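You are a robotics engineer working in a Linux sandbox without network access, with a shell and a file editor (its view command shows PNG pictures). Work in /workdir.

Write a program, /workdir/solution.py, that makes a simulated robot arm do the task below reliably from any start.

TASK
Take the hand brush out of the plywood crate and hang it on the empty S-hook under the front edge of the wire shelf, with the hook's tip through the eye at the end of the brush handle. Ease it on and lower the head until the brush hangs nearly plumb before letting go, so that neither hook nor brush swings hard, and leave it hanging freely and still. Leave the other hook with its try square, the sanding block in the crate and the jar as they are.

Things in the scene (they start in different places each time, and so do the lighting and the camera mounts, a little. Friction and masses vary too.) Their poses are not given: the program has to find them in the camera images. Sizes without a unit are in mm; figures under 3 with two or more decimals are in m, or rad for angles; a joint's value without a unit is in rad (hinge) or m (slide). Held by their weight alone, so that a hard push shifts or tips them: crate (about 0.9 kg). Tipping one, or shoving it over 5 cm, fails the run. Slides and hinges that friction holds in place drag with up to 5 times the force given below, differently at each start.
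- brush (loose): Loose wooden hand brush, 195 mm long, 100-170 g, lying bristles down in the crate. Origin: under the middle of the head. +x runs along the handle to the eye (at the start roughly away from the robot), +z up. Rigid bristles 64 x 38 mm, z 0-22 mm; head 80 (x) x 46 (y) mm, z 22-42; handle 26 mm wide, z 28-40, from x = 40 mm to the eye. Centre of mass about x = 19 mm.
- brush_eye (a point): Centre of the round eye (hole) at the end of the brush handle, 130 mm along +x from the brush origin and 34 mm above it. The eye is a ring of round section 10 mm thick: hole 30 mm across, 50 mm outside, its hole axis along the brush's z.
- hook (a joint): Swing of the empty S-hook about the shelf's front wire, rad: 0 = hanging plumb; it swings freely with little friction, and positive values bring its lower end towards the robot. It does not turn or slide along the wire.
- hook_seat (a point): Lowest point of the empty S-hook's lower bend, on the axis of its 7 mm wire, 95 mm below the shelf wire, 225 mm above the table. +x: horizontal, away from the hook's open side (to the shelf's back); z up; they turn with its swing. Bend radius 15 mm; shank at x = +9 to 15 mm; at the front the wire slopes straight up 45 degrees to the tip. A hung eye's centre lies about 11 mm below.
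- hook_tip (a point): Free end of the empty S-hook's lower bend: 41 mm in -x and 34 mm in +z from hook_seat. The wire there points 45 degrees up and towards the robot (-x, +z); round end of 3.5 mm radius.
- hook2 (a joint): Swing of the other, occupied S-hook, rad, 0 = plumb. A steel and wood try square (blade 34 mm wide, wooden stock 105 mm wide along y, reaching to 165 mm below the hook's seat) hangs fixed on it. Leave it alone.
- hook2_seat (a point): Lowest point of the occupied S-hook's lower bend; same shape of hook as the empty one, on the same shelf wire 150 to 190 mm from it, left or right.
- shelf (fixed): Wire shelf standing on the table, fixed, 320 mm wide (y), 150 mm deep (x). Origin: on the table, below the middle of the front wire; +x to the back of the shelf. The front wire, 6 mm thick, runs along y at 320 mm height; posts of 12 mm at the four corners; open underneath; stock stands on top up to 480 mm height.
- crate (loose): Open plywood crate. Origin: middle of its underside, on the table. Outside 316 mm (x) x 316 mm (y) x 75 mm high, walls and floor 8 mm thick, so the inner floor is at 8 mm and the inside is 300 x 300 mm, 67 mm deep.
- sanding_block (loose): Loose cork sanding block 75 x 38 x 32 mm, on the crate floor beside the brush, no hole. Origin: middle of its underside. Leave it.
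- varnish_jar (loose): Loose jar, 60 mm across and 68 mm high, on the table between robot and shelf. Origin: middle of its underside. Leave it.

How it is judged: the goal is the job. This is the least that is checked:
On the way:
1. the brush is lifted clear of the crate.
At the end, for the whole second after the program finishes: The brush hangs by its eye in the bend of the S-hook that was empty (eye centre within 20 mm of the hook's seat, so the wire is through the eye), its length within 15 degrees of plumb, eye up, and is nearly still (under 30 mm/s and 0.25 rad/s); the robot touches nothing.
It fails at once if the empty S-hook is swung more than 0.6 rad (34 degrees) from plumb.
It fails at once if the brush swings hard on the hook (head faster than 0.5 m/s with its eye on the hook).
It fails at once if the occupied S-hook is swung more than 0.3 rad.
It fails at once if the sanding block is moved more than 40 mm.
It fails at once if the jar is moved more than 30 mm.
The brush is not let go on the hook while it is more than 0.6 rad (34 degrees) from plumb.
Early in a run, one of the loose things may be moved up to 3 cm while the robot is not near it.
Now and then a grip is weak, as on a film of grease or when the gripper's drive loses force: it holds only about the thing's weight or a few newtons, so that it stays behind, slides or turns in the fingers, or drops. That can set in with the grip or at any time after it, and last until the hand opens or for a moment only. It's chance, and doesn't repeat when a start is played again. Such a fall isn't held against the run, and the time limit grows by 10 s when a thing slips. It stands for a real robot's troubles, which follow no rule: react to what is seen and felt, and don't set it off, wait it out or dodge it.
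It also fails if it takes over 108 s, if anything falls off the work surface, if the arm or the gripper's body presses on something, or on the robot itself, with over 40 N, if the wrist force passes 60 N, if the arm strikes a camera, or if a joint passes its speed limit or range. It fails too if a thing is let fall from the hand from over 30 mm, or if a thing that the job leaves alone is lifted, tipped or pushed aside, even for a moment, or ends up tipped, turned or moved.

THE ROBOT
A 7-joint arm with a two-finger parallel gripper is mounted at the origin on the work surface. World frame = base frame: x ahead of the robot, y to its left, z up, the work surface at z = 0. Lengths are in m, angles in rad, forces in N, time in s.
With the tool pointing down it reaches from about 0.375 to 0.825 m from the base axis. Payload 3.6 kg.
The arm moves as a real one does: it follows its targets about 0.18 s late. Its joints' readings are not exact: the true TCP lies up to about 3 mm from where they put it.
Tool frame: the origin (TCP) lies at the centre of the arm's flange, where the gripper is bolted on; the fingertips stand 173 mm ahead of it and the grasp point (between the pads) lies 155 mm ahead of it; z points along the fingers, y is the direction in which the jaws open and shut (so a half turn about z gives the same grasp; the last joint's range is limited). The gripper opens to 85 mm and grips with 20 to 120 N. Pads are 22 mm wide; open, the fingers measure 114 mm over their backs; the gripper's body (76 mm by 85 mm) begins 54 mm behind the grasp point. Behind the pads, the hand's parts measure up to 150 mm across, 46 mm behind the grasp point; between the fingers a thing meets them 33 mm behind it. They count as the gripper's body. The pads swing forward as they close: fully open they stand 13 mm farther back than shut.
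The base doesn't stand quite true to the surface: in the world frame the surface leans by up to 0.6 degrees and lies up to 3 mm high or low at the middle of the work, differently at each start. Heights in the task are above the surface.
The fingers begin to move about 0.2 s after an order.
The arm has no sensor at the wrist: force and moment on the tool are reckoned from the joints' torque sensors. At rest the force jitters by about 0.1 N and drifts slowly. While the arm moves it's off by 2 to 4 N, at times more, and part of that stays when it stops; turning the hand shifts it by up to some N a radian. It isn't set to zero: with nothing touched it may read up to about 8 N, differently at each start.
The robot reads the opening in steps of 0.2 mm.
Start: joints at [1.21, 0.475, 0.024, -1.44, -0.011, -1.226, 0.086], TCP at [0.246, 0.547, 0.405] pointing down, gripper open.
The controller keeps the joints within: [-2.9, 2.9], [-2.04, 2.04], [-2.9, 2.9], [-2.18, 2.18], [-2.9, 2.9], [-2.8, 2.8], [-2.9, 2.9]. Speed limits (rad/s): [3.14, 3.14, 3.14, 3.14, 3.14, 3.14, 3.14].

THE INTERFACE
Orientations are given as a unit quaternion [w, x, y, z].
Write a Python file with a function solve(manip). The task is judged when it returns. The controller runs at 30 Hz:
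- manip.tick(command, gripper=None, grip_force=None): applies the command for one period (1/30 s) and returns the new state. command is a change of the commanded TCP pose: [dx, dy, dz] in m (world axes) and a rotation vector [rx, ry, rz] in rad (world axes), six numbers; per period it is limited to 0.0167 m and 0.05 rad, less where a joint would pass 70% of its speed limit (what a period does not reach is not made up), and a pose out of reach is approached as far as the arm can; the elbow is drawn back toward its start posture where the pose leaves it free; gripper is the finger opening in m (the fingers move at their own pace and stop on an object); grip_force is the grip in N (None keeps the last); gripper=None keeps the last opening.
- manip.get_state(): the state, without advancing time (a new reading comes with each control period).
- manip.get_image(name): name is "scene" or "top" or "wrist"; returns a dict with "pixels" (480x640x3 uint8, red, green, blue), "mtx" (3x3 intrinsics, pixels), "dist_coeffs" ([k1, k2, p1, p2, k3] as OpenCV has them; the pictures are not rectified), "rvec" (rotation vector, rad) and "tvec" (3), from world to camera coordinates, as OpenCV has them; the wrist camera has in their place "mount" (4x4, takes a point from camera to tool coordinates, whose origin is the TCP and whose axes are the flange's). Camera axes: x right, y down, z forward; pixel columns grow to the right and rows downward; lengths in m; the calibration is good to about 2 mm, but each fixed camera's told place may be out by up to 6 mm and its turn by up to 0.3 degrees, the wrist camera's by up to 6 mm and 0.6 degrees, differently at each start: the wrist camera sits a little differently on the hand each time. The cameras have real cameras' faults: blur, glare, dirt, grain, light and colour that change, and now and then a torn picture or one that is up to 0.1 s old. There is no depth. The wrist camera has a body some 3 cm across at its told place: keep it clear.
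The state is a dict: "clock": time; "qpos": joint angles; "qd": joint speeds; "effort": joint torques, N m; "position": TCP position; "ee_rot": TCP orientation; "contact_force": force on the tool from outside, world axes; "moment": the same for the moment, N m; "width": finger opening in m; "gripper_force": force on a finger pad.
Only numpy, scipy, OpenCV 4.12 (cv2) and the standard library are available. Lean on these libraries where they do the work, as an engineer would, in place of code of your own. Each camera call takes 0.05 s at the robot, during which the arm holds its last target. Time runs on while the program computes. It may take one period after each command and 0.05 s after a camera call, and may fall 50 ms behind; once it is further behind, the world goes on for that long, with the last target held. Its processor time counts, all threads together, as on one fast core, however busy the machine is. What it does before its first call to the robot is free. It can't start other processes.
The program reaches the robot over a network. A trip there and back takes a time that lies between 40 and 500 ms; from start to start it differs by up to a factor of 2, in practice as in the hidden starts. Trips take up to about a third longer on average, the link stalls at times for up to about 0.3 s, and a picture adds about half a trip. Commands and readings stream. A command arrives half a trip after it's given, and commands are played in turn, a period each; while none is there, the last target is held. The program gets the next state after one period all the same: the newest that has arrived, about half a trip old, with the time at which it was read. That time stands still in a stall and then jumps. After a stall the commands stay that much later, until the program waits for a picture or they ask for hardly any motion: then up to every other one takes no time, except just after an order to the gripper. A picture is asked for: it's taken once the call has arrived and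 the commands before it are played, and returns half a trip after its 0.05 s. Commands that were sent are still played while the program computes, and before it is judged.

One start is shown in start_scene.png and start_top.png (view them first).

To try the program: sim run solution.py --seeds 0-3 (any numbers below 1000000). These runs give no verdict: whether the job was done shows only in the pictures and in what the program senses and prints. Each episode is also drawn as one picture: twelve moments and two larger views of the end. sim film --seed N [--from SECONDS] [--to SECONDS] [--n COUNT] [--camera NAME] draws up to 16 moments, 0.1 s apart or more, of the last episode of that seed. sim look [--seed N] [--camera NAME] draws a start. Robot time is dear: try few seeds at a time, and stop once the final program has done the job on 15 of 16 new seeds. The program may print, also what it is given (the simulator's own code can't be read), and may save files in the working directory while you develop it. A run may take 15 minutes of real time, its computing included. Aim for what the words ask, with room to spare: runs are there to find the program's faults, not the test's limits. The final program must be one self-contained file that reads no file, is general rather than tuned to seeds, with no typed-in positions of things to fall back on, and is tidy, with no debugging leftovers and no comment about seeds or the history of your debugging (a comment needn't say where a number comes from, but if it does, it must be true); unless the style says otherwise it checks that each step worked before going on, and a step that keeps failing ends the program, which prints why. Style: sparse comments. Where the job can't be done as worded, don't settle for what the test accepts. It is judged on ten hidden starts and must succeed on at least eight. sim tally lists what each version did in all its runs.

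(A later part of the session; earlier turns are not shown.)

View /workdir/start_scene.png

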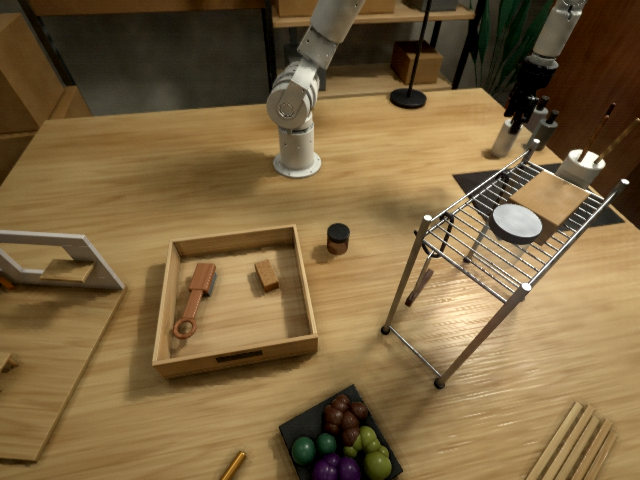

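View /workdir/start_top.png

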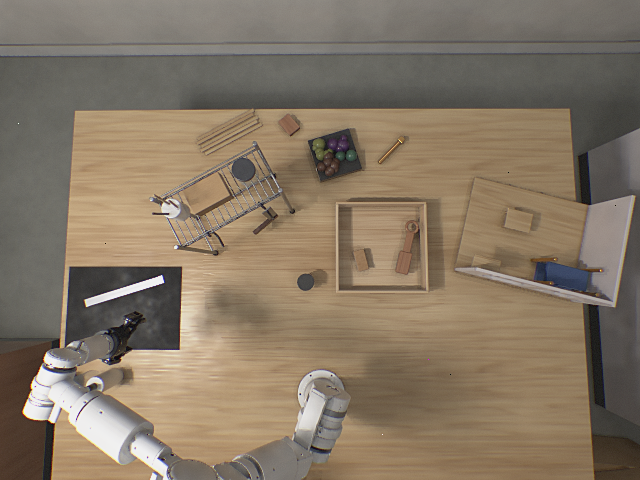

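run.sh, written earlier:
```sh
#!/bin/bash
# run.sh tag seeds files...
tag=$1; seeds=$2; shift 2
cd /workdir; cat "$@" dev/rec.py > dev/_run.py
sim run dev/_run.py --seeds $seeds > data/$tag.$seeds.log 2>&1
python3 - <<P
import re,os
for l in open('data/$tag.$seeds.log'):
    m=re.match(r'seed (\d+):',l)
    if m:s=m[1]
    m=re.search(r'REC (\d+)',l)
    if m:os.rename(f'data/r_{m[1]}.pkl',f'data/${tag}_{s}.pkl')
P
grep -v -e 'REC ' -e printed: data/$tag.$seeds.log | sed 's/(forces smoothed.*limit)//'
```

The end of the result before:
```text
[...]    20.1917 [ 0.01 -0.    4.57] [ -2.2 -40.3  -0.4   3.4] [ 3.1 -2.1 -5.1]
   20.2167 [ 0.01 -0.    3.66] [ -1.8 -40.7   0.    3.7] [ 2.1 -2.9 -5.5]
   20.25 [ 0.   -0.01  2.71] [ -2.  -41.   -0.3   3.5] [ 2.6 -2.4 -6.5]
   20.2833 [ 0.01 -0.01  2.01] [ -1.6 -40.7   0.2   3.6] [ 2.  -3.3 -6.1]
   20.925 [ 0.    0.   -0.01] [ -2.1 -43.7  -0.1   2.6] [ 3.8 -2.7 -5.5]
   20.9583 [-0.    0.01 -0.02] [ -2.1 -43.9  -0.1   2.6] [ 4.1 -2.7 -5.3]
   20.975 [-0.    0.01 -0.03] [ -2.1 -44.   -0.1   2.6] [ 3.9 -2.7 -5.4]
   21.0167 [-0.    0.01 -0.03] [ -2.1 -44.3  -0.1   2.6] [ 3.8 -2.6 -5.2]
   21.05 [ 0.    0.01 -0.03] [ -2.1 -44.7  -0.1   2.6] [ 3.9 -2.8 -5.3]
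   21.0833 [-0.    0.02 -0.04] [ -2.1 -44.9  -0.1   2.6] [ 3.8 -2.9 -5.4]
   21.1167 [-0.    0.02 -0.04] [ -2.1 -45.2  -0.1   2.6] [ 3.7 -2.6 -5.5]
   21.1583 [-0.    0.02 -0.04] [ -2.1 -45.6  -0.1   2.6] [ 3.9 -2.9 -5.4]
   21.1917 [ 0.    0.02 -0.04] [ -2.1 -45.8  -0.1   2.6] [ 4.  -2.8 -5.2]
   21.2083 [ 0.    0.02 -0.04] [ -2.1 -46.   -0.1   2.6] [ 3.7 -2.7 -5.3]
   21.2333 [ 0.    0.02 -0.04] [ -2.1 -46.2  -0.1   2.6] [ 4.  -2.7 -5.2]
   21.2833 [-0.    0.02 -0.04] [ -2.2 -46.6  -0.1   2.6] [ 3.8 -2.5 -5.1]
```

```bash
cd /workdir/dev; cat > t6.py <<'E'
from v import *
from scipy.optimize import least_squares
d=rec('p2_0');V=views(d);m=calibrate_mount(V[5])[0];V=views(d,m);S=find_shelf(V[:2])[0]
h=spot_hooks(V[5],S)[1][0];h=fit_pose(HOOK,[V[4],V[5]],h,(.004,.004,.003,.01,.01,.15))[0];print(sh(inv(S)@h))
for uv in ([(320,244),(230,243),(125,243)],[(436,224),(346,224),(248,224)],[(449,139),(297,142),(122,143)],[(513,129),(362,129),(188,131)]):
    r=least_squares(lambda p:np.ravel([v.project(apply(h,p))-u for v,u in zip(V[3:6],uv)]),[0,0,-.1]);print(r.x*1e3,abs(r.fun).max())
E
python3 t6.py
cat > p2_arm.py <<'E'


# ---------------------------------------------------------------- arm

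JOINT_AXES = np.array([(0, 0, 1), (0, 1, 0), (0, 0, 1), (0, -1, 0), (0, 0, 1), (0, -1, 0), (0, 0, 1)])
LINKS = [shift(*p) for p in ((0, .0709, .2478), (0, 0, .4887), (0, -.0607, 0), (0, 0, .396), (0, -.0558, 0),
                             (0, 0, .1431))] + [yawed(np.pi)]
POSTURE = np.array([1.21, .475, .024, -1.44, -.011, -1.226, .086])
POSTURE_PULL = np.array([0, 1, 1, 1, 1, 1, 0]) * .5
ELBOW_LIMIT = 2.15
GRASP_DEPTH = .155


def kinematics(q):
    """Tool pose, Jacobian and the joints' places."""
    T, places, axes = np.eye(4), [], []
    for axis, link, angle in zip(JOINT_AXES, LINKS, q):
        places.append(T[:3, 3])
        axes.append(T[:3, :3] @ axis)
        T = T @ pose(r=axis * angle) @ link
    return T, np.vstack([np.cross(axes, T[:3, 3] - places).T, np.transpose(axes)]), np.array(places)


def predict_joints(q, goal, seconds, steps=6):
    """Where the controller will take the joints on a straight move."""
    start = kinematics(q)[0]
    for k in range(1, steps + 2):
        T, J, _ = kinematics(q)
        pull = POSTURE_PULL * (POSTURE - q) * seconds / steps * (k <= steps)
        miss = delta(T, blend(start, goal, min(k / steps, 1))) - J @ pull
        q = q + pull + J.T @ np.linalg.solve(J @ J.T + 1e-4 * np.eye(6), miss)
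    return q


class Arm:
    def __init__(self, manip):
        self.manip = manip
        self.state = manip.get_state()
        self.target = self.pose()
        self.free_force = np.array(self.state["contact_force"])
        self.mount = None
        self.holding = False
        self.guarded = True

    def pose(self):
        return pose(self.state["position"], Rotation.from_quat(np.roll(self.state["ee_rot"], -1)).as_rotvec())

    def step(self, target, **order):
        self.state = self.manip.tick(delta(self.target, target), **order)
        self.target = target
        if self.holding and self.state["width"] < .008:
            self.holding = False
            raise Retry("the brush slipped out of the fingers")
        if self.guarded and norm(self.state["contact_force"] - self.free_force) > 28:
            raise Retry("the hand pressed on something")

    def wait(self, seconds):
        for _ in range(round(seconds / DT)):
            self.step(self.target)

    def move(self, *goals, speed=.3, turn=.9, ease=.6):
        path = [self.target]
        for goal in goals:
            start, d = path[-1], delta(path[-1], goal)
            n = int(max(norm(d[:3]) / speed, norm(d[3:]) / turn) / DT) + 1
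            path += [blend(start, goal, (k + 1) / n) for k in range(n)]
        half = round(ease / DT / 2)
        window = np.hanning(2 * half + 3)[1:-1]
        path = convolve1d(path[:1] * half + path + path[-1:] * half, window / window.sum(), axis=0, mode="nearest")
        u, _, vt = np.linalg.svd(path[:, :3, :3])
        path[:, :3, :3] = u @ vt
        for target in path[1:]:
            self.step(target)

    def settle(self):
        self.wait(.4)
        for _ in range(12):
            before = self.state
            self.wait(.133)
            elapsed = self.state["clock"] - before["clock"]
            if norm(self.state["position"] - before["position"]) < .015 * elapsed and \
                    norm(self.state["position"] - self.target[:3, 3]) < .012:
                return

    def grip(self, opening, force=None):
        self.step(self.target, gripper=opening, grip_force=force)

    def look(self, name):
        image = self.manip.get_image(name)
        self.state = self.manip.get_state()
        return View(image, self.pose(), self.mount) if name == "wrist" else View(image)

    def look_at_rest(self):
        self.settle()
        view = self.look("wrist")
        self.target = view.tool  # commands are increments, and their sum drifts
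        return view

    def camera_at(self, T):
        return T @ pose(-self.mount[:3, 3])
E
cat > p3_job.py <<'E'


# ---------------------------------------------------------------- planning

PLUMB = 86 * DEG  # the bristles' weight makes the brush hang a little off vertical
SEATED = .0085


def hanging_grasp(tilt):
    """Brush in the tool frame. The hand leans over the handle, with the camera short of the hook."""
    x = .116 - .142 * np.sin(tilt + 30 * DEG) + .09 * (48 * DEG - tilt)
    return inv(shift(x, 0, .042) @ raised(-tilt) @ DOWN @ shift(z=-GRASP_DEPTH))


def on_hook(hook, x, z, pitch):
    return hook @ shift(x, 0, z) @ raised(pitch) @ pose(-CROWN)


def threading(hook, pitch):
    """Brush poses from ahead of the tip, down the slope, to just above the seat."""
    poses = []
    for along, above, angle in ((.068, .019, 60), (.048, .019, 65), (.030, .017, 72), (.012, .0145, 79)):
        x, z = np.array([above - along, above + along]) / np.sqrt(2) + (-.0106, .0044)
        poses.append(on_hook(hook, x, z, angle * DEG))
    return poses + [on_hook(hook, 0, .014, pitch)]


def plan_hanging(hook):
    options = [(t, 0, 0) for t in (42, 44, 46, 48, 50, 52)] + [(52, -4, 0), (52, -4, 3), (52, -8, 3), (52, -8, 6)]
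    for tilt, twist, short in np.array(options) * DEG:
        path = [T @ inv(hanging_grasp(tilt)) for T in threading(hook @ yawed(twist), PLUMB - short)]
        q, bend = predict_joints(POSTURE, path[0], 4, 10), 0
        for T in path[1:] + [shift(z=-.008) @ path[-1]]:
            q = predict_joints(q, T, 1.5, 2)
            bend = max(bend, -q[3])
        if bend < ELBOW_LIMIT:
            break
    log("plan", tilt / DEG, twist / DEG, short / DEG, bend)
    return tilt, twist, PLUMB - short


class Job:
    def __init__(self, manip):
        self.arm = Arm(manip)

    def shelf_view(self, y):
        return self.arm.camera_at(self.shelf @ shift(-.10, y, .41) @ raised(28 * DEG) @ DOWN)

    def survey(self):
        arm = self.arm
        fixed = [arm.look("scene"), arm.look("top")]
        self.shelf, score = find_shelf(fixed)
        arm.mount, q = calibrate_mount(arm.look("wrist"))
        log("shelf", self.shelf, score, q)
        arm.move(self.shelf @ shift(-.03) @ inv(self.shelf) @ self.shelf_view(.27), self.shelf_view(0))
        first = arm.look_at_rest()
        hooks = spot_hooks(first, self.shelf)
        evidence = [square_evidence([first, fixed[1]], h) for h, _ in hooks]
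        log("hooks", *[inv(self.shelf) @ h for h, _ in hooks], hooks[0][1], hooks[1][1], *evidence)
        hook = hooks[np.argmin(evidence)][0]
        arm.move(self.shelf_view(1.8 * (inv(self.shelf) @ hook)[1, 3]))
        hook, q = fit_pose(HOOK, [first, arm.look_at_rest()], hook, (.005, .005, .005, .01, .02, .08))
        log("hook", inv(self.shelf) @ hook, q)
        self.hook = pose(hook[:3, 3]) @ yawed(heading(hook))
        self.tilt, self.twist, self.pitch = plan_hanging(self.hook)
        self.brush = find_outline(fixed, FLAT_OUTLINE, .045, np.arange(0, 360, 3) * DEG)[0] @ shift(-MIDDLE, 0, .008)

    def check_held(self, tag, rest=False):
        view = self.arm.look_at_rest() if rest else self.arm.look("wrist")
        b, q = fit_held(view, self.held)
        self.held = inv(view.tool) @ b
        s = self.arm.state
        log(tag, s["clock"], inv(self.held) @ shift(z=.155) @ DOWN, apply(self.held, EYE) * 1e3, q, s["width"] * 1e3, s["gripper_force"], s["contact_force"], s["qpos"][3])
        if q < .35 or norm(apply(self.held, EYE) - apply(hanging_grasp(self.tilt), EYE)) > .012:
            self.arm.look("scene"); self.arm.look("top")
            raise Retry("moved")

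    def pick(self):
        arm = self.arm
        arm.move(arm.camera_at(self.shelf @ shift(-.13, -.22, .40) @ raised(15 * DEG) @ DOWN), arm.camera_at(self.brush @ shift(.085, 0, .35) @ DOWN))
        view = arm.look_at_rest()
        c = apply(self.brush, (MIDDLE, 0, 0))[:2]
        B, score = find_outline([view], FLAT_OUTLINE, .045, np.arange(0, 360, 3) * DEG, (c - .06, c + .06))
        B, q = fit_pose(BRUSH, [view], B @ shift(-MIDDLE, 0, .008), (.004, .004, .003, .01, .01, .05), about=(MIDDLE, 0, .03))
        log("brush", B, score, q)
        self.held = hanging_grasp(self.tilt)
        arm.grip(.066)
        arm.move(shift(z=.11) @ B @ inv(self.held), shift(z=.05) @ B @ inv(self.held))
        B, q = fit_pose(BRUSH, [arm.look_at_rest()], B, (.003, .003, .003, .005, .005, .015))
        log("near", B, q)
        arm.move(B @ inv(self.held), speed=.08)
        arm.wait(.2)
        arm.grip(0, 100)
        arm.wait(.9)
        arm.holding = True
        arm.move(shift(z=.025) @ arm.target, speed=.08)
        self.check_held("lift")
        self.brush = B

    def hang(self):
        arm, hook = self.arm, self.hook @ yawed(self.twist)
        path = threading(hook, self.pitch)
        up = shift(z=.115) @ self.brush
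        carry = lambda y, yaw: pose(apply(self.shelf, (-.185, y, .15))) @ yawed(yaw) @ raised(45 * DEG)
        way = [up, shift(z=.02) @ up @ raised(45 * DEG), carry(-.2, heading(self.shelf) - .2), carry((inv(self.shelf) @ path[0])[1, 3], heading(hook)), path[0]]
        arm.move(*[T @ inv(self.held) for T in way], speed=.25)
        self.check_held("stage", True)
        arm.move(*[T @ inv(self.held) for T in path], speed=.035, turn=.3)
        self.check_held("threaded", True)
        arm.look("scene")
        arm.move(path[-1] @ inv(self.held))
        arm.wait(.5)
        base = arm.state["contact_force"][2]
        for k in range(110):
            arm.step(shift(z=-.0001) @ arm.target)
            if arm.state["contact_force"][2] - base > 5:
                break
        log("seat", k, arm.state["clock"])
        self.check_held("seated")
        arm.move(shift(z=.0015) @ arm.target)
        arm.holding = False
        arm.grip(0, 20)
        arm.wait(.4)
        for w in np.linspace(.044, .07, 30):
            arm.grip(w)
        arm.wait(.4)
        for k in range(5):
            arm.look("wrist")
        hand = lambda x, z, dip: hook @ shift(x, 0, z) @ raised((90 - dip) * DEG) @ DOWN @ shift(z=-GRASP_DEPTH)
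        arm.move(hand(-.095, -.145, 70), speed=.06, turn=.3)
        arm.move(hand(-.15, -.08, 79), hand(-.13, .03, 70), self.shelf_view(0), speed=.2)
        for k in range(3):
            view = arm.look_at_rest()
            B, q = fit_pose(BRUSH, [view], on_hook(self.hook, 0, SEATED, PLUMB), (.002, .002, .003, .15, .04, .04), about=CROWN)
            log("end", arm.state["clock"], inv(on_hook(self.hook, 0, SEATED, PLUMB) @ pose(CROWN)) @ B @ pose(CROWN), q)
        arm.look("scene")


def solve(manip):
    job = Job(manip)
    job.survey()
    job.pick()
    job.hang()
E
cat > log.py <<'E'


def log(*a):
    def f(x):
        if isinstance(x,np.ndarray) and x.shape==(4,4): x=np.r_[x[:3,3]*1e3,Rotation.from_matrix(x[:3,:3]).as_euler('ZYX',degrees=True)]
        if isinstance(x,np.ndarray): return '['+' '.join('%.1f'%v for v in x)+']'
        return '%.2f'%x if isinstance(x,(float,np.floating)) else str(x)
    print(*map(f,a))
E
sed -i 's/import distance_transform_edt/import convolve1d, distance_transform_edt/' p1_vision.py
```

```text
[  1.1  93.2 230.4  12.5   0.6   0.9]
[   1.725   87.818 -145.786] 1.771339065667803
[  -0.473  -18.538 -154.921] 0.9951001862536941
[ 4.037 17.69  -0.178] 2.011220747631569
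[  3.029 -17.159   0.766] 1.3571611879851275
```

```bash
cd /workdir/dev; sed -i 's/for y in (-.075, -.035, .005) for z in (.07, .08)/for y in (-.075, .005) for z in (-.158, -.148)/' p1_vision.py
sed -i 's/(.011, .0502, .16)/(.0102, .0502, .16)/; s/(.011, -.0427, .16)/(.0102, -.0427, .16)/; s/box((-.011, /box((-.0106, /' p1_vision.py
./run.sh a 0-1 dev/p1_vision.py dev/p2_arm.py dev/p3_job.py dev/log.py
```

```text
seed 0: ran (48.28 s, 0.55 s of it while the program computed)
  peaks : {'wrist_N': 15.28, 'joint_speed': 0.42}
    shelf [598.0 190.0 0.0 14.0 0.0 0.0] 0.19 0.68
    hooks [6.0 -76.3 225.5 13.9 0.2 0.0] [4.2 96.6 225.7 12.8 0.6 0.3] 0.78 0.68 0.06 0.99
    hook [3.4 -74.4 230.1 13.0 0.5 0.6] 0.78
    plan 48.00 0.00 0.00 2.14
    brush [444.7 -149.7 9.0 -11.8 0.2 0.0] 0.55 0.64
    near [444.3 -151.4 8.9 -12.5 0.5 0.1] 0.70
    lift 18.06 [-22.7 -1.2 42.4 1.1 47.9 -1.0] [108.7 3.6 47.5] 0.51 43.97 101.37 [3.7 -1.1 -6.6] -1.45
    stage 22.39 [-22.2 -1.2 43.0 1.3 48.0 -1.1] [108.4 4.3 47.9] 0.60 43.97 101.60 [2.9 1.4 -2.7] -2.02
    threaded 27.79 [-21.3 -0.4 43.1 0.9 48.3 -1.1] [107.4 4.0 48.1] 0.60 43.97 101.66 [2.1 0.6 -1.6] -2.15
    seat 101 32.93
    seated 33.67 [-21.3 -0.4 43.2 0.9 48.5 -1.0] [107.1 4.0 47.9] 0.60 43.97 102.31 [2.2 0.7 7.2] -2.15
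    end 43.88 [-3.8 0.4 -0.9 -0.3 -2.1 -7.5] 0.60
    end 45.10 [-1.9 0.1 -1.8 -0.5 -2.2 -7.3] 0.63
    end 46.23 [-3.2 -0.1 -1.3 -0.8 -2.1 -7.6] 0.61
seed 1: ran (52.78 s, 0.49 s of it while the program computed)
  peaks : {'wrist_N': 9.77, 'joint_speed': 0.4}
    shelf [594.0 254.0 0.0 31.0 0.0 0.0] 0.24 0.68
    hooks [-1.1 -100.9 223.6 11.9 0.7 -0.0] [-1.2 77.6 226.1 11.9 0.6 0.2] 0.74 0.74 0.21 1.34
    hook [-2.0 -100.3 224.9 11.6 1.1 0.3] 0.78
    plan 42.00 0.00 0.00 2.03
    brush [471.5 -325.5 7.0 5.0 0.1 -0.0] 0.83 0.82
    near [467.2 -326.0 6.6 4.3 0.0 0.1] 0.76
    lift 19.40 [-9.8 0.1 42.1 -0.1 41.4 -0.3] [110.2 0.3 68.6] 0.65 44.14 101.64 [0.8 -2.5 -2.6] -1.25
    stage 24.82 [-9.6 -0.0 42.1 -0.3 41.5 -0.8] [109.9 0.4 68.6] 0.69 43.97 101.87 [-2.1 -1.6 -2.8] -1.91
    threaded 30.53 [-9.0 0.2 42.2 -0.7 41.6 -1.4] [109.3 0.4 68.8] 0.61 43.97 101.93 [-1.6 -1.5 -4.3] -2.05
    seat 109 36.01
    seated 36.70 [-8.9 0.3 42.3 -0.9 41.7 -1.5] [109.1 0.4 68.7] 0.64 43.97 102.32 [-2.1 -3.3 3.3] -2.05
    end 48.13 [-3.0 -1.1 -1.5 0.3 -1.4 -0.9] 0.67
    end 49.36 [-3.2 -0.8 -1.3 0.3 -1.3 -0.6] 0.69
    end 50.58 [-3.2 -1.1 -1.4 0.4 -1.4 -0.8] 0.70
seed 0 drawn, picture: /workdir/pics/film_17_0.png
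seed 1 drawn, picture: /workdir/pics/film_17_1.png
2 run
```

```bash
cd /workdir/dev; python3 - <<'E'
from v import *
L=[]
for k in (0,1):
    d=rec(f'a_{k}');I=[i[1]['pixels'] for i in d['im']]
    L+=[I[i] for i in (6,9,10,12,17,20)]
    n=d['im'][10][3];n2=d['im'][12][3];z0=d['st'][n][2]['position'][2];cz=np.cumsum([c[2] for c,_,_ in d['st'][n:n2]])
    for z,(c,g,s) in list(zip(cz,d['st'][n:n2]))[::5]: print(s['clock'],round(z*1e3,1),round((s['position'][2]-z0)*1e3,2),s['contact_force'].round(1),round(s['width']*1e3,1),round(s['gripper_force']))
    V=views(d);m=calibrate_mount(V[2])[0];V=views(d,m)
    held=inv(shift([-.0213,-.009][k],0,.0425)@raised(-[48.3,41.6][k]*DEG)@DOWN@shift(z=-.155))
    for v in V[11:17]:
        b,q=fit_pose(BRUSH,[v],v.tool@held,(.002,.002,.003,.1,.03,.03),about=CROWN,reach=50,last_row=375);print(sh(inv(V[11].tool@held@pose(CROWN))@b@pose(CROWN)),q)
tile(L,3,'a.png')
E
```

View /workdir/pics/a.png

```text
28.4167 0.0 0.0 [ 1.5  1.2 -1.2] 44.0 102
28.4167 0.2 0.0 [ 1.5  1.2 -1.2] 44.0 102
28.7667 0.8 -0.19 [ 2.3  1.3 -1.2] 44.0 102
28.9417 1.2 -0.24 [ 2.1  1.5 -1.1] 44.0 102
29.1 1.3 -0.24 [ 1.8  1.2 -1.3] 44.0 102
29.2667 1.3 -0.53 [ 3.1  0.6 -2. ] 44.0 102
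29.4333 1.3 -0.93 [ 2.8  0.2 -2.3] 44.0 102
29.6 1.1 -0.5 [ 1.7  0.2 -2.6] 44.0 102
29.7667 0.6 0.11 [ 2.6  1.  -2.5] 44.0 102
29.925 0.1 0.76 [ 1.8  1.5 -1.9] 44.0 102
30.1 -0.4 0.96 [ 2.4  1.1 -1.4] 44.0 102
30.15 -0.9 0.96 [ 2.4  1.1 -1.3] 44.0 102
30.4333 -1.4 1.07 [ 3.7  0.6 -1.4] 44.0 102
30.6 -1.9 1.19 [ 4.   0.5 -1. ] 44.0 102
30.775 -2.4 0.92 [ 3.3  0.6 -0.5] 44.0 102
30.9333 -2.9 -0.11 [2.4 0.2 0.2] 44.0 102
31.1 -3.4 -0.94 [ 2.5 -0.2  0.2] 44.0 102
31.275 -3.9 -1.55 [ 4.2 -0.4 -1.2] 44.0 102
31.4417 -4.4 -2.05 [ 4.2 -0.4 -0.8] 44.0 102
31.6083 -4.9 -2.81 [ 2.6 -0.2 -0.7] 44.0 102
31.7583 -5.4 -3.34 [ 2.5 -0.  -0.6] 44.0 102
31.9167 -5.9 -3.86 [ 3.7 -0.1 -0.3] 44.0 102
32.1 -6.4 -4.42 [ 3.8  0.  -0.5] 44.0 102
32.2583 -6.9 -4.91 [ 3.1 -0.1 -0.3] 44.0 102
32.4333 -7.4 -5.44 [ 3.2  0.5 -0.9] 44.0 102
32.6 -7.9 -5.94 [ 2.8 -0.8 -0.8] 44.0 102
32.7667 -8.4 -6.4 [ 2.7 -0.6  1. ] 44.0 102
32.9333 -8.9 -6.68 [ 0.8 -0.8  3.1] 44.0 102
33.8333 -8.7 -7.76 [2.2 1.  7.3] 44.0 102
34.0 -8.1 -7.77 [2.2 0.7 7.6] 44.0 102
34.1667 -7.5 -7.77 [2.  0.8 7.3] 44.0 102
34.325 -7.4 -7.77 [1.9 0.9 7.4] 44.0 102
34.4833 -7.4 -7.77 [2.2 0.9 7.5] 44.0 102
34.6583 -7.4 -7.77 [2.2 1.  8.9] 44.0 102
34.8417 -7.4 -7.78 [2.3 0.6 9.6] 44.0 102
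34.9833 -7.4 -7.77 [2.6 0.7 9.7] 44.0 102
35.1667 -7.4 -7.77 [2.4 0.8 9.5] 44.0 102
35.3167 -7.4 -7.78 [2.5 0.6 9.4] 44.0 102
35.5 -7.4 -8.76 [ 2.6 -0.9  0.8] 48.2 0
35.675 -7.4 -8.81 [ 2.9 -1.   0.1] 52.9 0
35.8333 -7.4 -8.88 [ 1.1 -1.   0.7] 57.3 0
36.0 -7.4 -8.55 [ 1.6 -0.6  2.3] 61.8 0
[ 0.5 -4.2  0.8 -1.5 -0.4  0.9] 0.5800993133201043
[-2.5 -5.1 -0.3 -0.9 -1.3 -5.1] 0.614475450022533
[-1.5 -5.7 -0.4 -1.8 -1.  -6. ] 0.7094242802998674
[-2.3 -5.  -0.6 -1.1 -1.3 -4.9] 0.6206055602152891
[-1.  -3.7 -3.1 -0.6 -0.7 -6.7] 0.5314344724047536
[-1.5 -3.8 -0.4 -0.7 -1.5 -5.8] 0.5207067127337598
31.25 0.0 0.0 [-1.3 -1.5 -4.5] 44.0 102
31.4083 0.2 -0.0 [-1.3 -1.9 -4.5] 44.0 102
31.575 0.6 -0.0 [-1.6 -1.9 -4.6] 44.0 102
31.7417 0.9 0.0 [-1.6 -1.9 -4.4] 44.0 102
31.9167 0.9 -0.0 [-1.4 -1.3 -5.5] 44.0 102
32.075 0.9 -0.06 [-1.9 -2.  -3.8] 44.0 102
32.2333 0.9 -0.65 [-1.9 -3.3 -3.6] 44.0 102
32.4083 0.7 -0.15 [-2.2 -1.9 -3.2] 44.0 102
32.5667 0.2 0.46 [-3.2 -2.6 -3.3] 44.0 102
32.7417 -0.3 0.77 [-3.5 -3.  -2.7] 44.0 102
32.9083 -0.8 0.83 [-3.3 -2.7 -3. ] 44.0 102
33.075 -1.3 0.78 [-4.3 -2.9 -2.7] 44.0 102
33.2417 -1.8 0.69 [-4.2 -2.8 -2.3] 44.0 102
33.3917 -2.3 0.78 [-3.2 -4.3 -2.5] 44.0 102
33.575 -2.8 -0.19 [-3.8 -3.1 -3.2] 44.0 102
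33.7417 -3.3 -1.26 [-2.7 -3.1 -3.8] 44.0 102
33.9083 -3.8 -1.93 [-2.9 -3.1 -4. ] 44.0 102
34.075 -4.3 -2.47 [-1.8 -3.7 -3.9] 44.0 102
34.25 -4.8 -3.01 [-1.7 -3.3 -3.3] 44.0 102
34.3917 -5.3 -3.43 [-2.6 -3.6 -2.8] 44.0 102
34.575 -5.8 -3.98 [-2.6 -3.4 -2. ] 44.0 102
34.7417 -6.3 -4.48 [-2.5 -3.4 -3.1] 44.0 102
34.9167 -6.8 -5.0 [-1.6 -3.5 -3.1] 44.0 102
35.0667 -7.3 -5.45 [-1.7 -3.2 -2.3] 44.0 102
35.2417 -7.8 -5.98 [-2.3 -2.6 -1.9] 44.0 102
35.4083 -8.3 -6.48 [-2.8 -3.4 -2.8] 44.0 102
35.575 -8.8 -6.98 [-2.9 -3.1 -2.9] 44.0 102
35.7417 -9.3 -7.48 [-3.2 -3.  -2.6] 44.0 102
35.9083 -9.8 -7.98 [-3.  -3.  -2.1] 44.0 102
36.7667 -10.1 -9.6 [-1.5 -3.6  3.3] 44.0 102
36.925 -9.7 -9.61 [-1.5 -4.   3.4] 44.0 102
37.1083 -9.0 -9.61 [-1.7 -3.8  3.7] 44.0 102
37.2667 -8.6 -9.61 [-1.9 -3.7  3.5] 44.0 102
37.4333 -8.6 -9.61 [-1.8 -3.9  3.4] 44.0 102
37.6 -8.6 -9.61 [-1.5 -3.9  3.4] 44.0 102
37.7417 -8.6 -9.61 [-1.  -4.3  3.8] 44.0 103
37.9333 -8.6 -9.61 [-0.8 -3.6  3.9] 44.0 103
38.1 -8.6 -9.61 [-0.6 -3.7  3.9] 44.0 103
38.2583 -8.6 -9.61 [-0.6 -3.7  3.8] 44.0 103
38.4333 -8.6 -9.61 [-0.5 -3.9  3.8] 44.0 103
38.6083 -8.6 -10.11 [-1.3 -1.9 -2.1] 48.4 0
38.7583 -8.6 -10.18 [-1.4 -1.7 -0.9] 52.7 0
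38.9417 -8.6 -9.4 [-1.4 -2.2 -1.6] 57.3 0
39.0917 -8.6 -9.02 [-1.1 -2.  -0.9] 61.6 0
[-0.2 -0.3  0.7 -0.  -0.1  1.4] 0.6277933652747874
[ 0.2 -0.1  0.3  0.1 -1.5 -0.2] 0.7859515902816894
[ 0.1 -0.1  0.3 -0.3 -1.3  0.1] 0.7834559196529323
[ 0.  -0.1  0.3 -0.4 -1.2  0.1] 0.7982939308450401
[-0.1 -0.1  0.3 -0.1 -1.2 -0.1] 0.8020459403930852
[ 0.2 -0.1  0.3  0.1 -1.1  0.2] 0.7958506921473437
```

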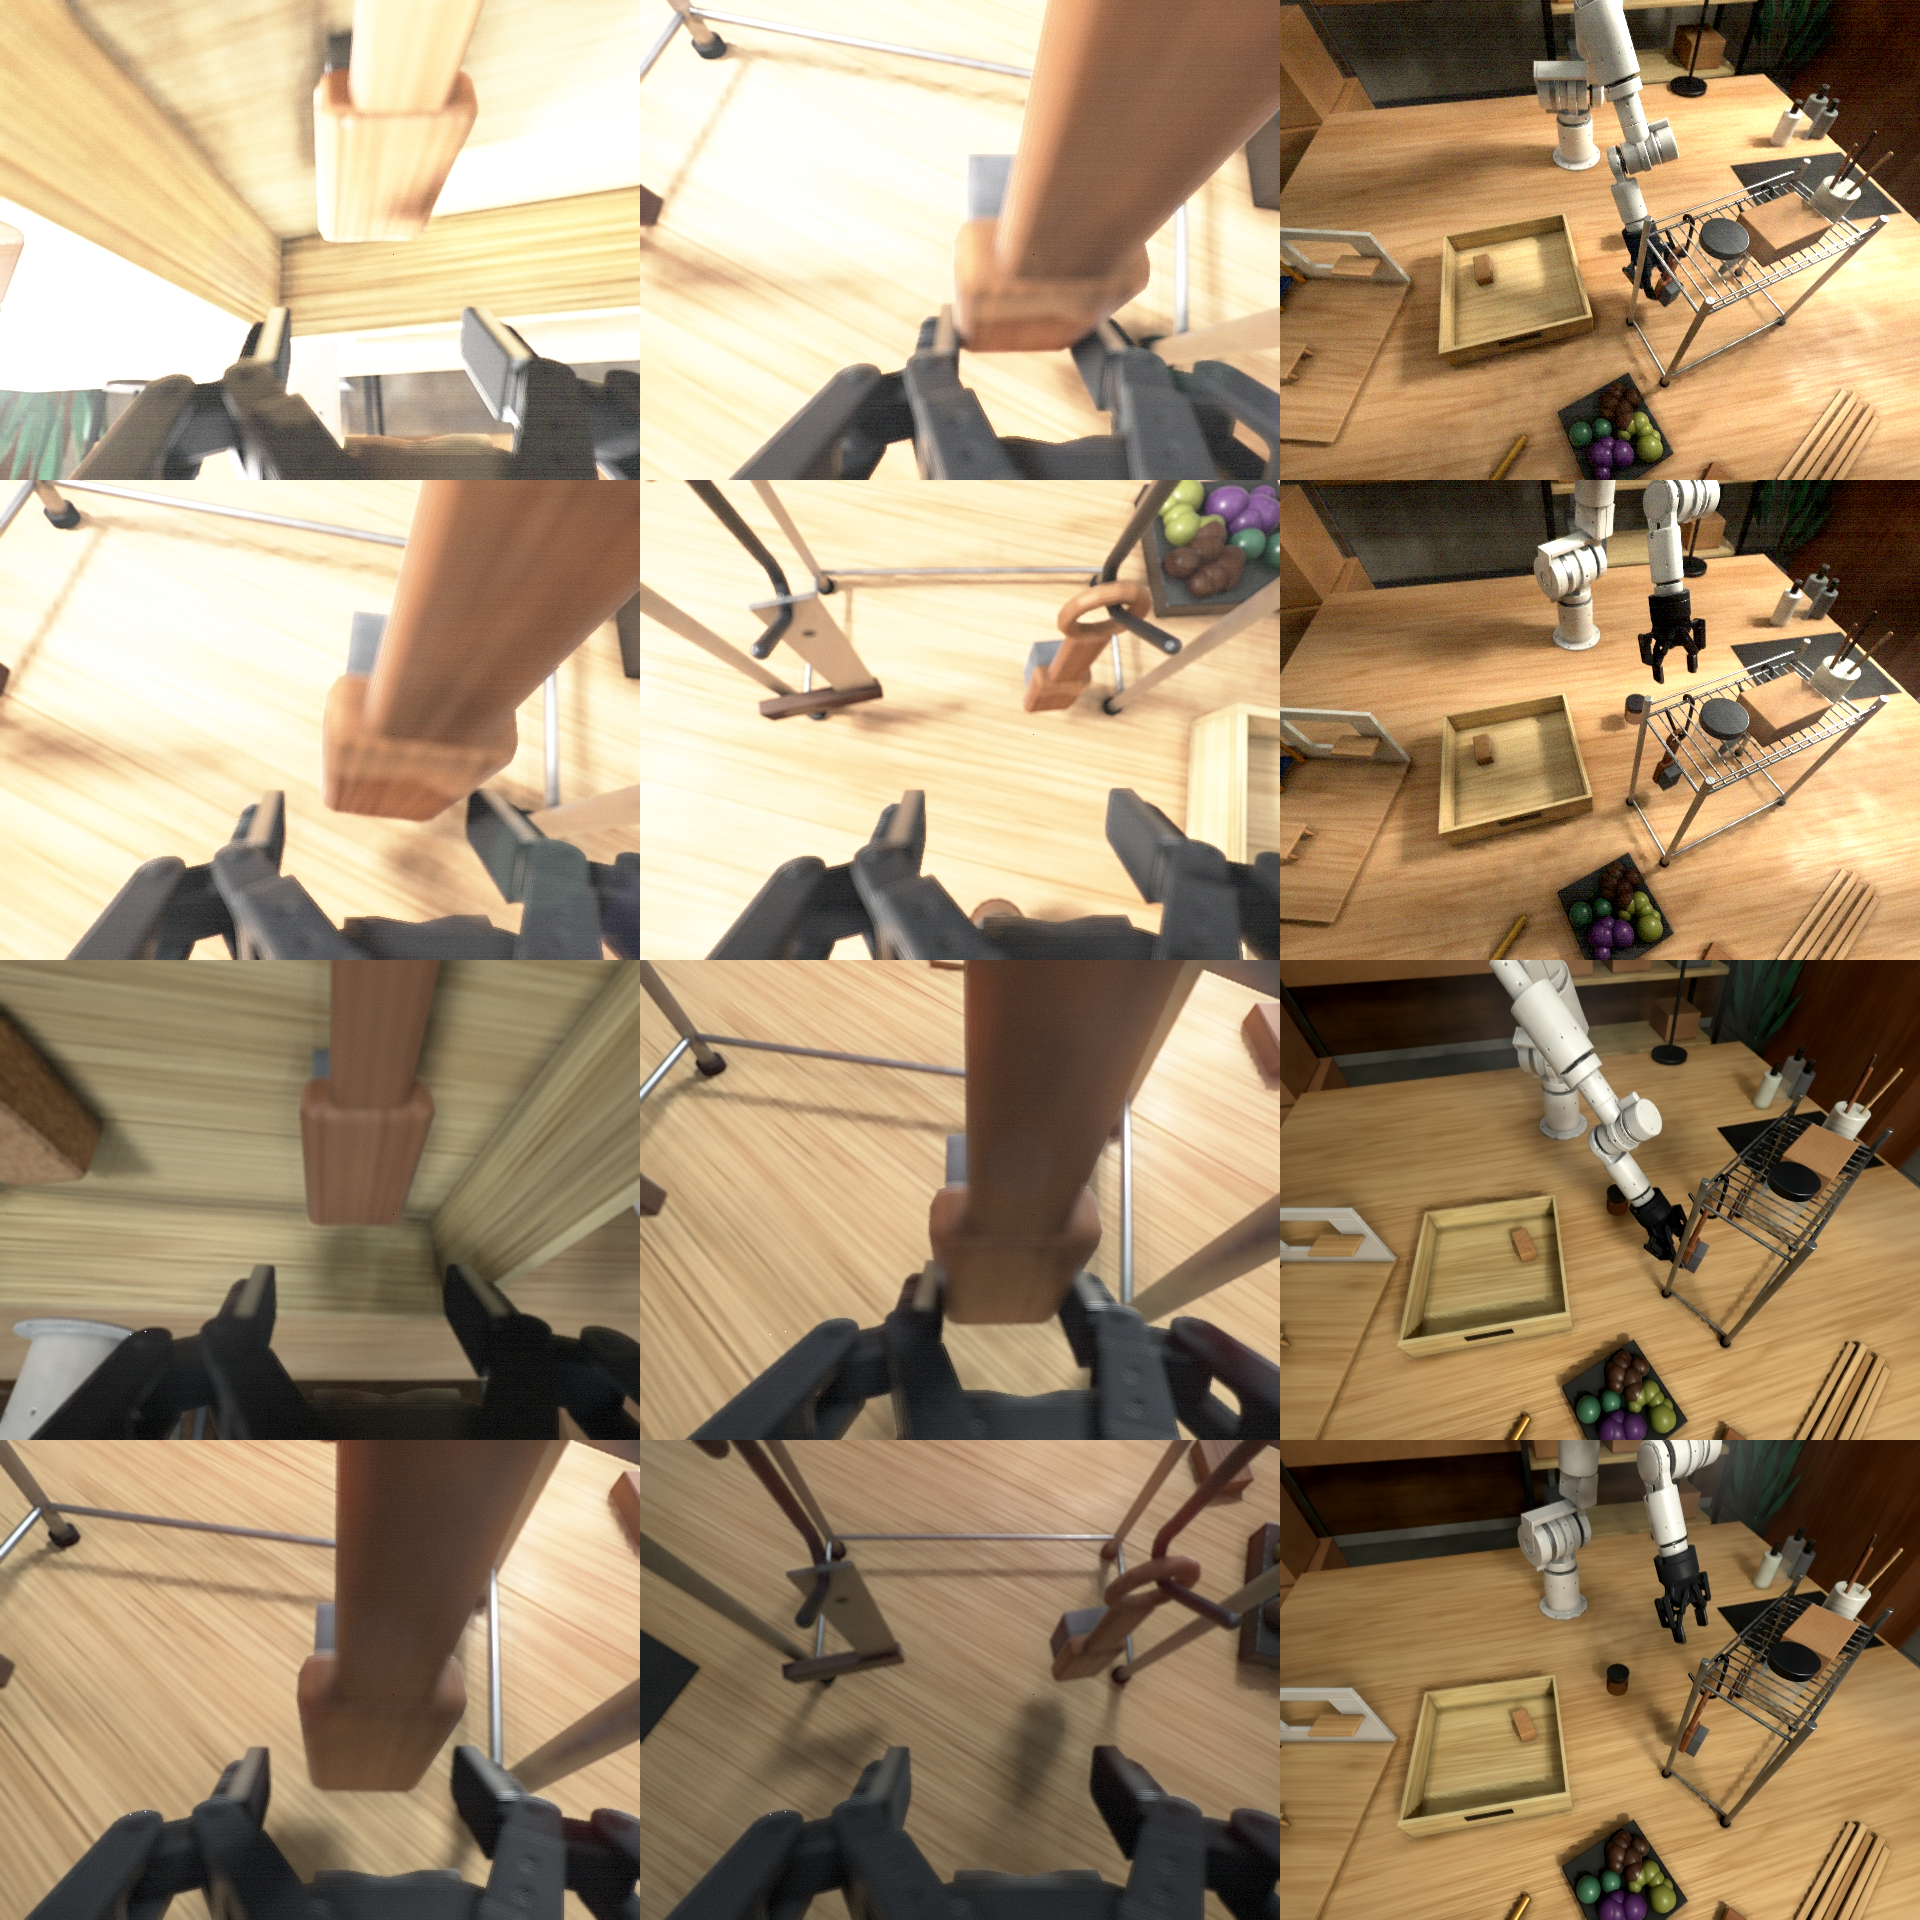

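```bash
cd /workdir/dev; python3 - <<'E'
s=open('p3_job.py').read()
a=s.index('        arm.look("scene")\n        arm.move(path[-1]');b=s.index('        hand = lambda')
s=s[:a]+'''        arm.move(shift(z=-.003) @ path[-1] @ inv(self.held), speed=.005, ease=.2)
        forces = []
        for k in range(150):
            arm.step(shift(z=-.0001) @ arm.target)
            forces.append(arm.state["contact_force"][2])
            if k > 8 and np.mean(forces[-3:]) - np.median(forces[-45:]) > 2.5:
                break
        log("seat", k, np.median(forces), inv(hook) @ arm.pose() @ self.held @ pose(CROWN))
        self.check_held("seated")
        arm.move(shift(z=.003) @ arm.target, ease=.2)
        arm.wait(.8)
        arm.holding = False
        for w in np.linspace(.042, .06, 30):
            arm.grip(w, 20)
        arm.wait(.4)
        for k in range(2):
            arm.look("wrist")
'''+s[b:]
s=s.replace('PLUMB = 86','PLUMB = 87.3')
open('p3_job.py','w').write(s)
E
./run.sh a 2-7 dev/p1_vision.py dev/p2_arm.py dev/p3_job.py dev/log.py
```

```text
seed 2: ran (45.49 s, 0.66 s of it while the program computed)
  peaks : {'wrist_N': 11.87, 'joint_speed': 0.38}
    shelf [586.0 190.0 0.0 16.0 0.0 0.0] 0.23 0.71
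    hooks [-2.9 -79.3 224.3 11.2 0.4 0.0] [-2.3 93.1 226.6 11.5 0.5 0.1] 0.72 0.73 0.09 1.33
    hook [-5.1 -77.6 228.6 10.6 0.7 0.5] 0.73
    plan 52.00 0.00 0.00 2.14
    brush [472.7 -178.5 4.9 -0.3 0.1 0.0] 0.80 0.83
    near [470.7 -177.1 4.1 -0.0 -0.0 0.1] 0.65
    lift 18.33 [-31.2 -0.8 42.0 0.3 51.8 -0.7] [106.0 1.4 33.3] 0.56 44.14 101.51 [0.0 0.5 -1.7] -1.36
    stage 22.98 [-31.3 -1.1 41.8 0.6 51.6 -0.7] [106.3 2.1 33.5] 0.61 44.14 101.77 [-1.0 -2.1 -2.4] -2.03
    threaded 28.36 [-31.6 0.1 41.8 -0.9 51.7 -1.8] [106.2 1.6 33.0] 0.64 44.14 101.83 [-0.6 -1.2 -2.7] -2.15
    seat 73 -2.68 [-0.0 -1.6 5.9 -0.4 -87.4 0.2]
    seated 32.33 [-32.0 0.6 41.7 -1.6 51.8 -2.5] [106.3 1.4 32.6] 0.65 44.14 102.38 [-0.5 -0.5 4.7] -2.15
    end 41.10 [-3.4 -0.3 -0.0 -0.2 -0.9 -0.5] 0.63
    end 42.23 [-2.4 -0.8 -0.8 -0.3 -1.1 -0.7] 0.63
    end 43.38 [-2.8 -0.7 -0.5 -0.3 -1.0 -0.5] 0.64
seed 3: ran (46.81 s, 0.58 s of it while the program computed)
  peaks : {'wrist_N': 13.9, 'joint_speed': 0.47}
    shelf [574.0 186.0 0.0 25.0 0.0 0.0] 0.27 0.70
    hooks [-1.9 -88.3 224.2 11.0 0.4 0.0] [-0.5 88.0 225.6 11.7 0.2 0.1] 0.82 0.72 0.12 1.11
    hook [-2.8 -87.4 226.0 11.0 0.3 0.1] 0.80
    plan 48.00 0.00 0.00 2.13
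    brush [484.8 -297.9 3.1 -19.7 -0.3 -0.0] 0.71 0.68
    near [482.3 -295.9 1.6 -19.8 -0.3 0.1] 0.56
    lift 18.88 [-23.5 -0.1 41.0 -0.3 47.9 -1.2] [108.1 1.2 45.8] 0.49 44.14 101.61 [1.1 0.9 -2.8] -1.12
    stage 23.81 [-23.2 0.3 41.0 -1.3 48.1 -2.2] [107.6 1.0 45.7] 0.54 44.14 101.88 [1.8 0.3 -1.2] -2.01
    threaded 29.26 [-25.3 0.7 40.6 -1.6 48.0 -2.3] [108.8 0.8 43.9] 0.55 44.14 101.94 [-0.1 -0.8 -0.8] -2.14
    seat 64 -0.12 [-0.5 -1.9 6.6 -0.5 -87.3 0.3]
    seated 33.39 [-25.7 0.7 40.6 -1.6 48.0 -2.4] [109.1 0.8 43.7] 0.56 44.14 102.80 [0.8 1.2 12.3] -2.14
    end 42.26 [-3.9 -0.9 -0.3 -0.3 -0.9 -0.8] 0.65
    end 43.49 [-3.1 -1.3 -1.0 -0.3 -1.0 -0.9] 0.66
    end 44.68 [-3.0 -1.3 -0.7 -0.4 -1.1 -1.3] 0.64
seed 4: ran (48.86 s, 0.69 s of it while the program computed)
  peaks : {'wrist_N': 9.31, 'joint_speed': 0.37}
    shelf [614.0 214.0 0.0 15.0 0.0 0.0] 0.28 0.72
    hooks [4.7 -87.1 225.5 12.3 0.9 0.0] [1.7 80.9 226.2 12.8 0.5 0.2] 0.77 0.69 0.08 1.16
    hook [3.0 -86.0 228.0 12.5 1.5 0.2] 0.79
    plan 46.00 0.00 0.00 2.13
    brush [482.6 -133.0 9.2 12.9 0.1 -0.0] 0.81 0.75
    near [481.7 -133.5 9.5 12.4 -0.1 0.1] 0.62
    lift 19.73 [-18.1 -0.2 43.2 -0.5 42.3 -0.5] [115.6 -0.9 62.1] 0.62 43.97 102.30 [-1.0 3.6 -0.7] -1.43
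    stage 24.43 [-17.0 0.4 43.5 -0.9 42.2 -1.0] [115.3 -0.4 63.3] 0.56 43.97 102.60 [-4.4 0.6 -1.7] -2.00
    threaded 30.14 [-17.0 0.4 43.4 -1.1 42.3 -1.3] [115.1 -0.3 63.1] 0.64 43.97 102.64 [-4.1 0.8 -4.9] -2.18
    seat 86 -3.82 [0.2 0.2 4.5 0.1 -87.3 -0.1]
    seated 34.59 [-17.2 0.4 43.6 -1.0 42.4 -1.3] [115.0 -0.2 62.7] 0.63 43.97 103.26 [-2.8 0.8 4.7] -2.18
    end 44.06 [-1.6 -1.4 -0.3 -0.7 -0.1 -0.9] 0.61
    end 45.33 [-1.4 -1.2 -0.4 -0.9 -0.2 -1.7] 0.61
    end 46.60 [-1.2 -1.2 -0.3 -0.9 -0.2 -1.5] 0.61
seed 5: ran (51.2 s, 0.57 s of it while the program computed)
  peaks : {'wrist_N': 12.04, 'joint_speed': 0.32}
    shelf [610.0 234.0 0.0 19.0 0.0 0.0] 0.28 0.68
    hooks [-0.7 -79.3 224.2 11.8 0.2 0.0] [-0.3 79.6 226.6 11.6 0.4 0.2] 0.68 0.78 1.73 0.13
    hook [-0.3 80.5 224.4 10.7 0.9 0.8] 0.81
    plan 42.00 0.00 0.00 2.12
    brush [482.2 -276.7 3.1 0.7 -0.1 -0.0] 0.77 0.79
    near [478.7 -276.4 2.7 0.4 -0.3 0.1] 0.69
    lift 21.73 [-8.9 0.1 41.9 -0.4 42.0 -0.5] [108.6 0.0 67.9] 0.54 44.14 101.54 [4.8 -2.5 -3.7] -1.27
    stage 27.69 [-9.0 -0.0 41.8 -0.5 42.3 -0.9] [108.0 0.1 67.2] 0.65 44.14 101.79 [-0.2 -1.9 -1.1] -2.03
    threaded 33.37 [-8.7 0.3 41.9 -1.0 42.4 -1.3] [107.7 -0.1 67.3] 0.64 44.14 101.83 [0.3 -3.9 -1.8] -2.11
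    seat 49 -1.20 [0.3 0.0 9.5 0.1 -87.4 -0.1]
    seated 36.52 [-8.5 0.4 41.9 -1.2 42.5 -1.5] [107.4 -0.1 67.1] 0.62 44.14 102.36 [-0.1 -1.9 6.8] -2.11
    end 46.10 [-0.8 2.9 -0.9 -0.6 -1.0 -2.3] 0.71
    end 47.46 [-0.9 3.3 -1.1 -0.6 -1.0 -2.2] 0.72
    end 48.84 [-0.7 3.2 -0.9 -0.6 -1.0 -2.1] 0.72
seed 6: ran (50.78 s, 0.48 s of it while the program computed)
  peaks : {'wrist_N': 13.58, 'joint_speed': 0.38}
    shelf [598.0 198.0 0.0 21.0 0.0 0.0] 0.26 0.68
    hooks [-0.5 -95.1 225.3 12.4 0.6 -0.0] [5.7 89.3 225.9 20.6 0.2 0.0] 0.69 0.65 1.08 0.48
    hook [-0.7 87.1 227.9 11.6 1.3 0.7] 0.81
    plan 50.00 0.00 0.00 2.12
    brush [486.6 -126.7 10.6 -0.5 0.2 0.0] 0.67 0.74
    near [486.1 -126.8 10.1 -1.1 0.2 0.1] 0.64
    lift 21.46 [-25.7 -0.8 42.8 0.7 48.8 -1.4] [109.1 3.8 43.7] 0.64 43.97 101.44 [-0.4 -0.7 -2.2] -1.35
    stage 26.73 [-26.3 -1.1 43.2 1.2 49.3 -0.8] [109.0 3.9 42.6] 0.61 43.97 101.69 [-0.1 0.5 -0.4] -2.04
    threaded 32.58 [-26.1 -1.1 43.1 1.5 49.2 -0.5] [108.8 4.0 42.7] 0.59 43.97 101.75 [-2.2 1.5 0.3] -2.13
    seat 53 2.48 [0.7 -0.1 9.1 0.5 -87.5 -0.5]
    seated 35.98 [-26.1 -1.1 43.0 1.7 49.2 -0.3] [108.8 4.0 42.8] 0.62 43.97 102.24 [-0.1 1.9 9.6] -2.13
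    end 45.66 [-1.8 3.6 -1.9 0.9 -0.2 0.2] 0.61
    end 47.04 [-1.7 3.5 -1.9 0.7 -0.2 -0.1] 0.60
    end 48.41 [-1.6 3.4 -1.9 0.6 -0.3 -0.2] 0.62
seed 7: ran (50.93 s, 0.45 s of it while the program computed)
  peaks : {'wrist_N': 13.24, 'joint_speed': 0.38}
    shelf [598.0 242.0 0.0 17.0 0.0 0.0] 0.28 0.68
    hooks [3.3 -88.0 226.6 13.8 0.5 -0.0] [-0.9 92.3 226.7 13.1 0.4 0.2] 0.82 0.71 0.14 1.60
    hook [1.3 -86.7 229.6 13.7 0.8 0.1] 0.80
    plan 46.00 0.00 0.00 2.15
    brush [464.6 -166.9 7.0 -3.6 0.0 0.0] 0.69 0.74
    near [463.4 -166.3 6.6 -4.0 0.0 0.2] 0.62
    lift 20.43 [-17.8 0.2 43.8 -0.3 46.9 -0.5] [108.1 0.3 53.7] 0.55 43.97 101.49 [1.3 -3.1 -3.0] -1.41
    stage 25.51 [-17.3 0.4 42.7 -1.2 46.1 -2.1] [108.5 1.0 55.0] 0.62 43.97 101.71 [0.0 -3.4 2.1] -1.98
    threaded 31.22 [-17.3 0.5 42.5 -1.2 46.1 -2.0] [108.2 0.9 54.7] 0.64 43.97 101.76 [-1.5 -1.6 -1.0] -2.14
    seat 86 -0.06 [0.3 -0.1 5.0 0.9 -87.4 -0.9]
    seated 35.73 [-17.4 0.5 42.6 -1.3 46.2 -2.0] [108.2 0.8 54.5] 0.62 43.97 102.43 [-0.9 -4.1 9.4] -2.15
    end 45.79 [-2.9 -0.3 -0.2 -0.0 -0.7 -3.6] 0.61
    end 47.20 [-2.4 -0.6 -0.6 -0.0 -0.7 -3.5] 0.60
    end 48.57 [-2.4 -0.5 -0.3 -0.1 -0.8 -3.8] 0.61
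seed 2 drawn, picture: /workdir/pics/film_23_2.png
seed 3 drawn, picture: /workdir/pics/film_23_3.png
seed 4 drawn, picture: /workdir/pics/film_23_4.png
seed 5 drawn, picture: /workdir/pics/film_23_5.png
seed 6 drawn, picture: /workdir/pics/film_23_6.png
seed 7 drawn, picture: /workdir/pics/film_23_7.png
6 run
```

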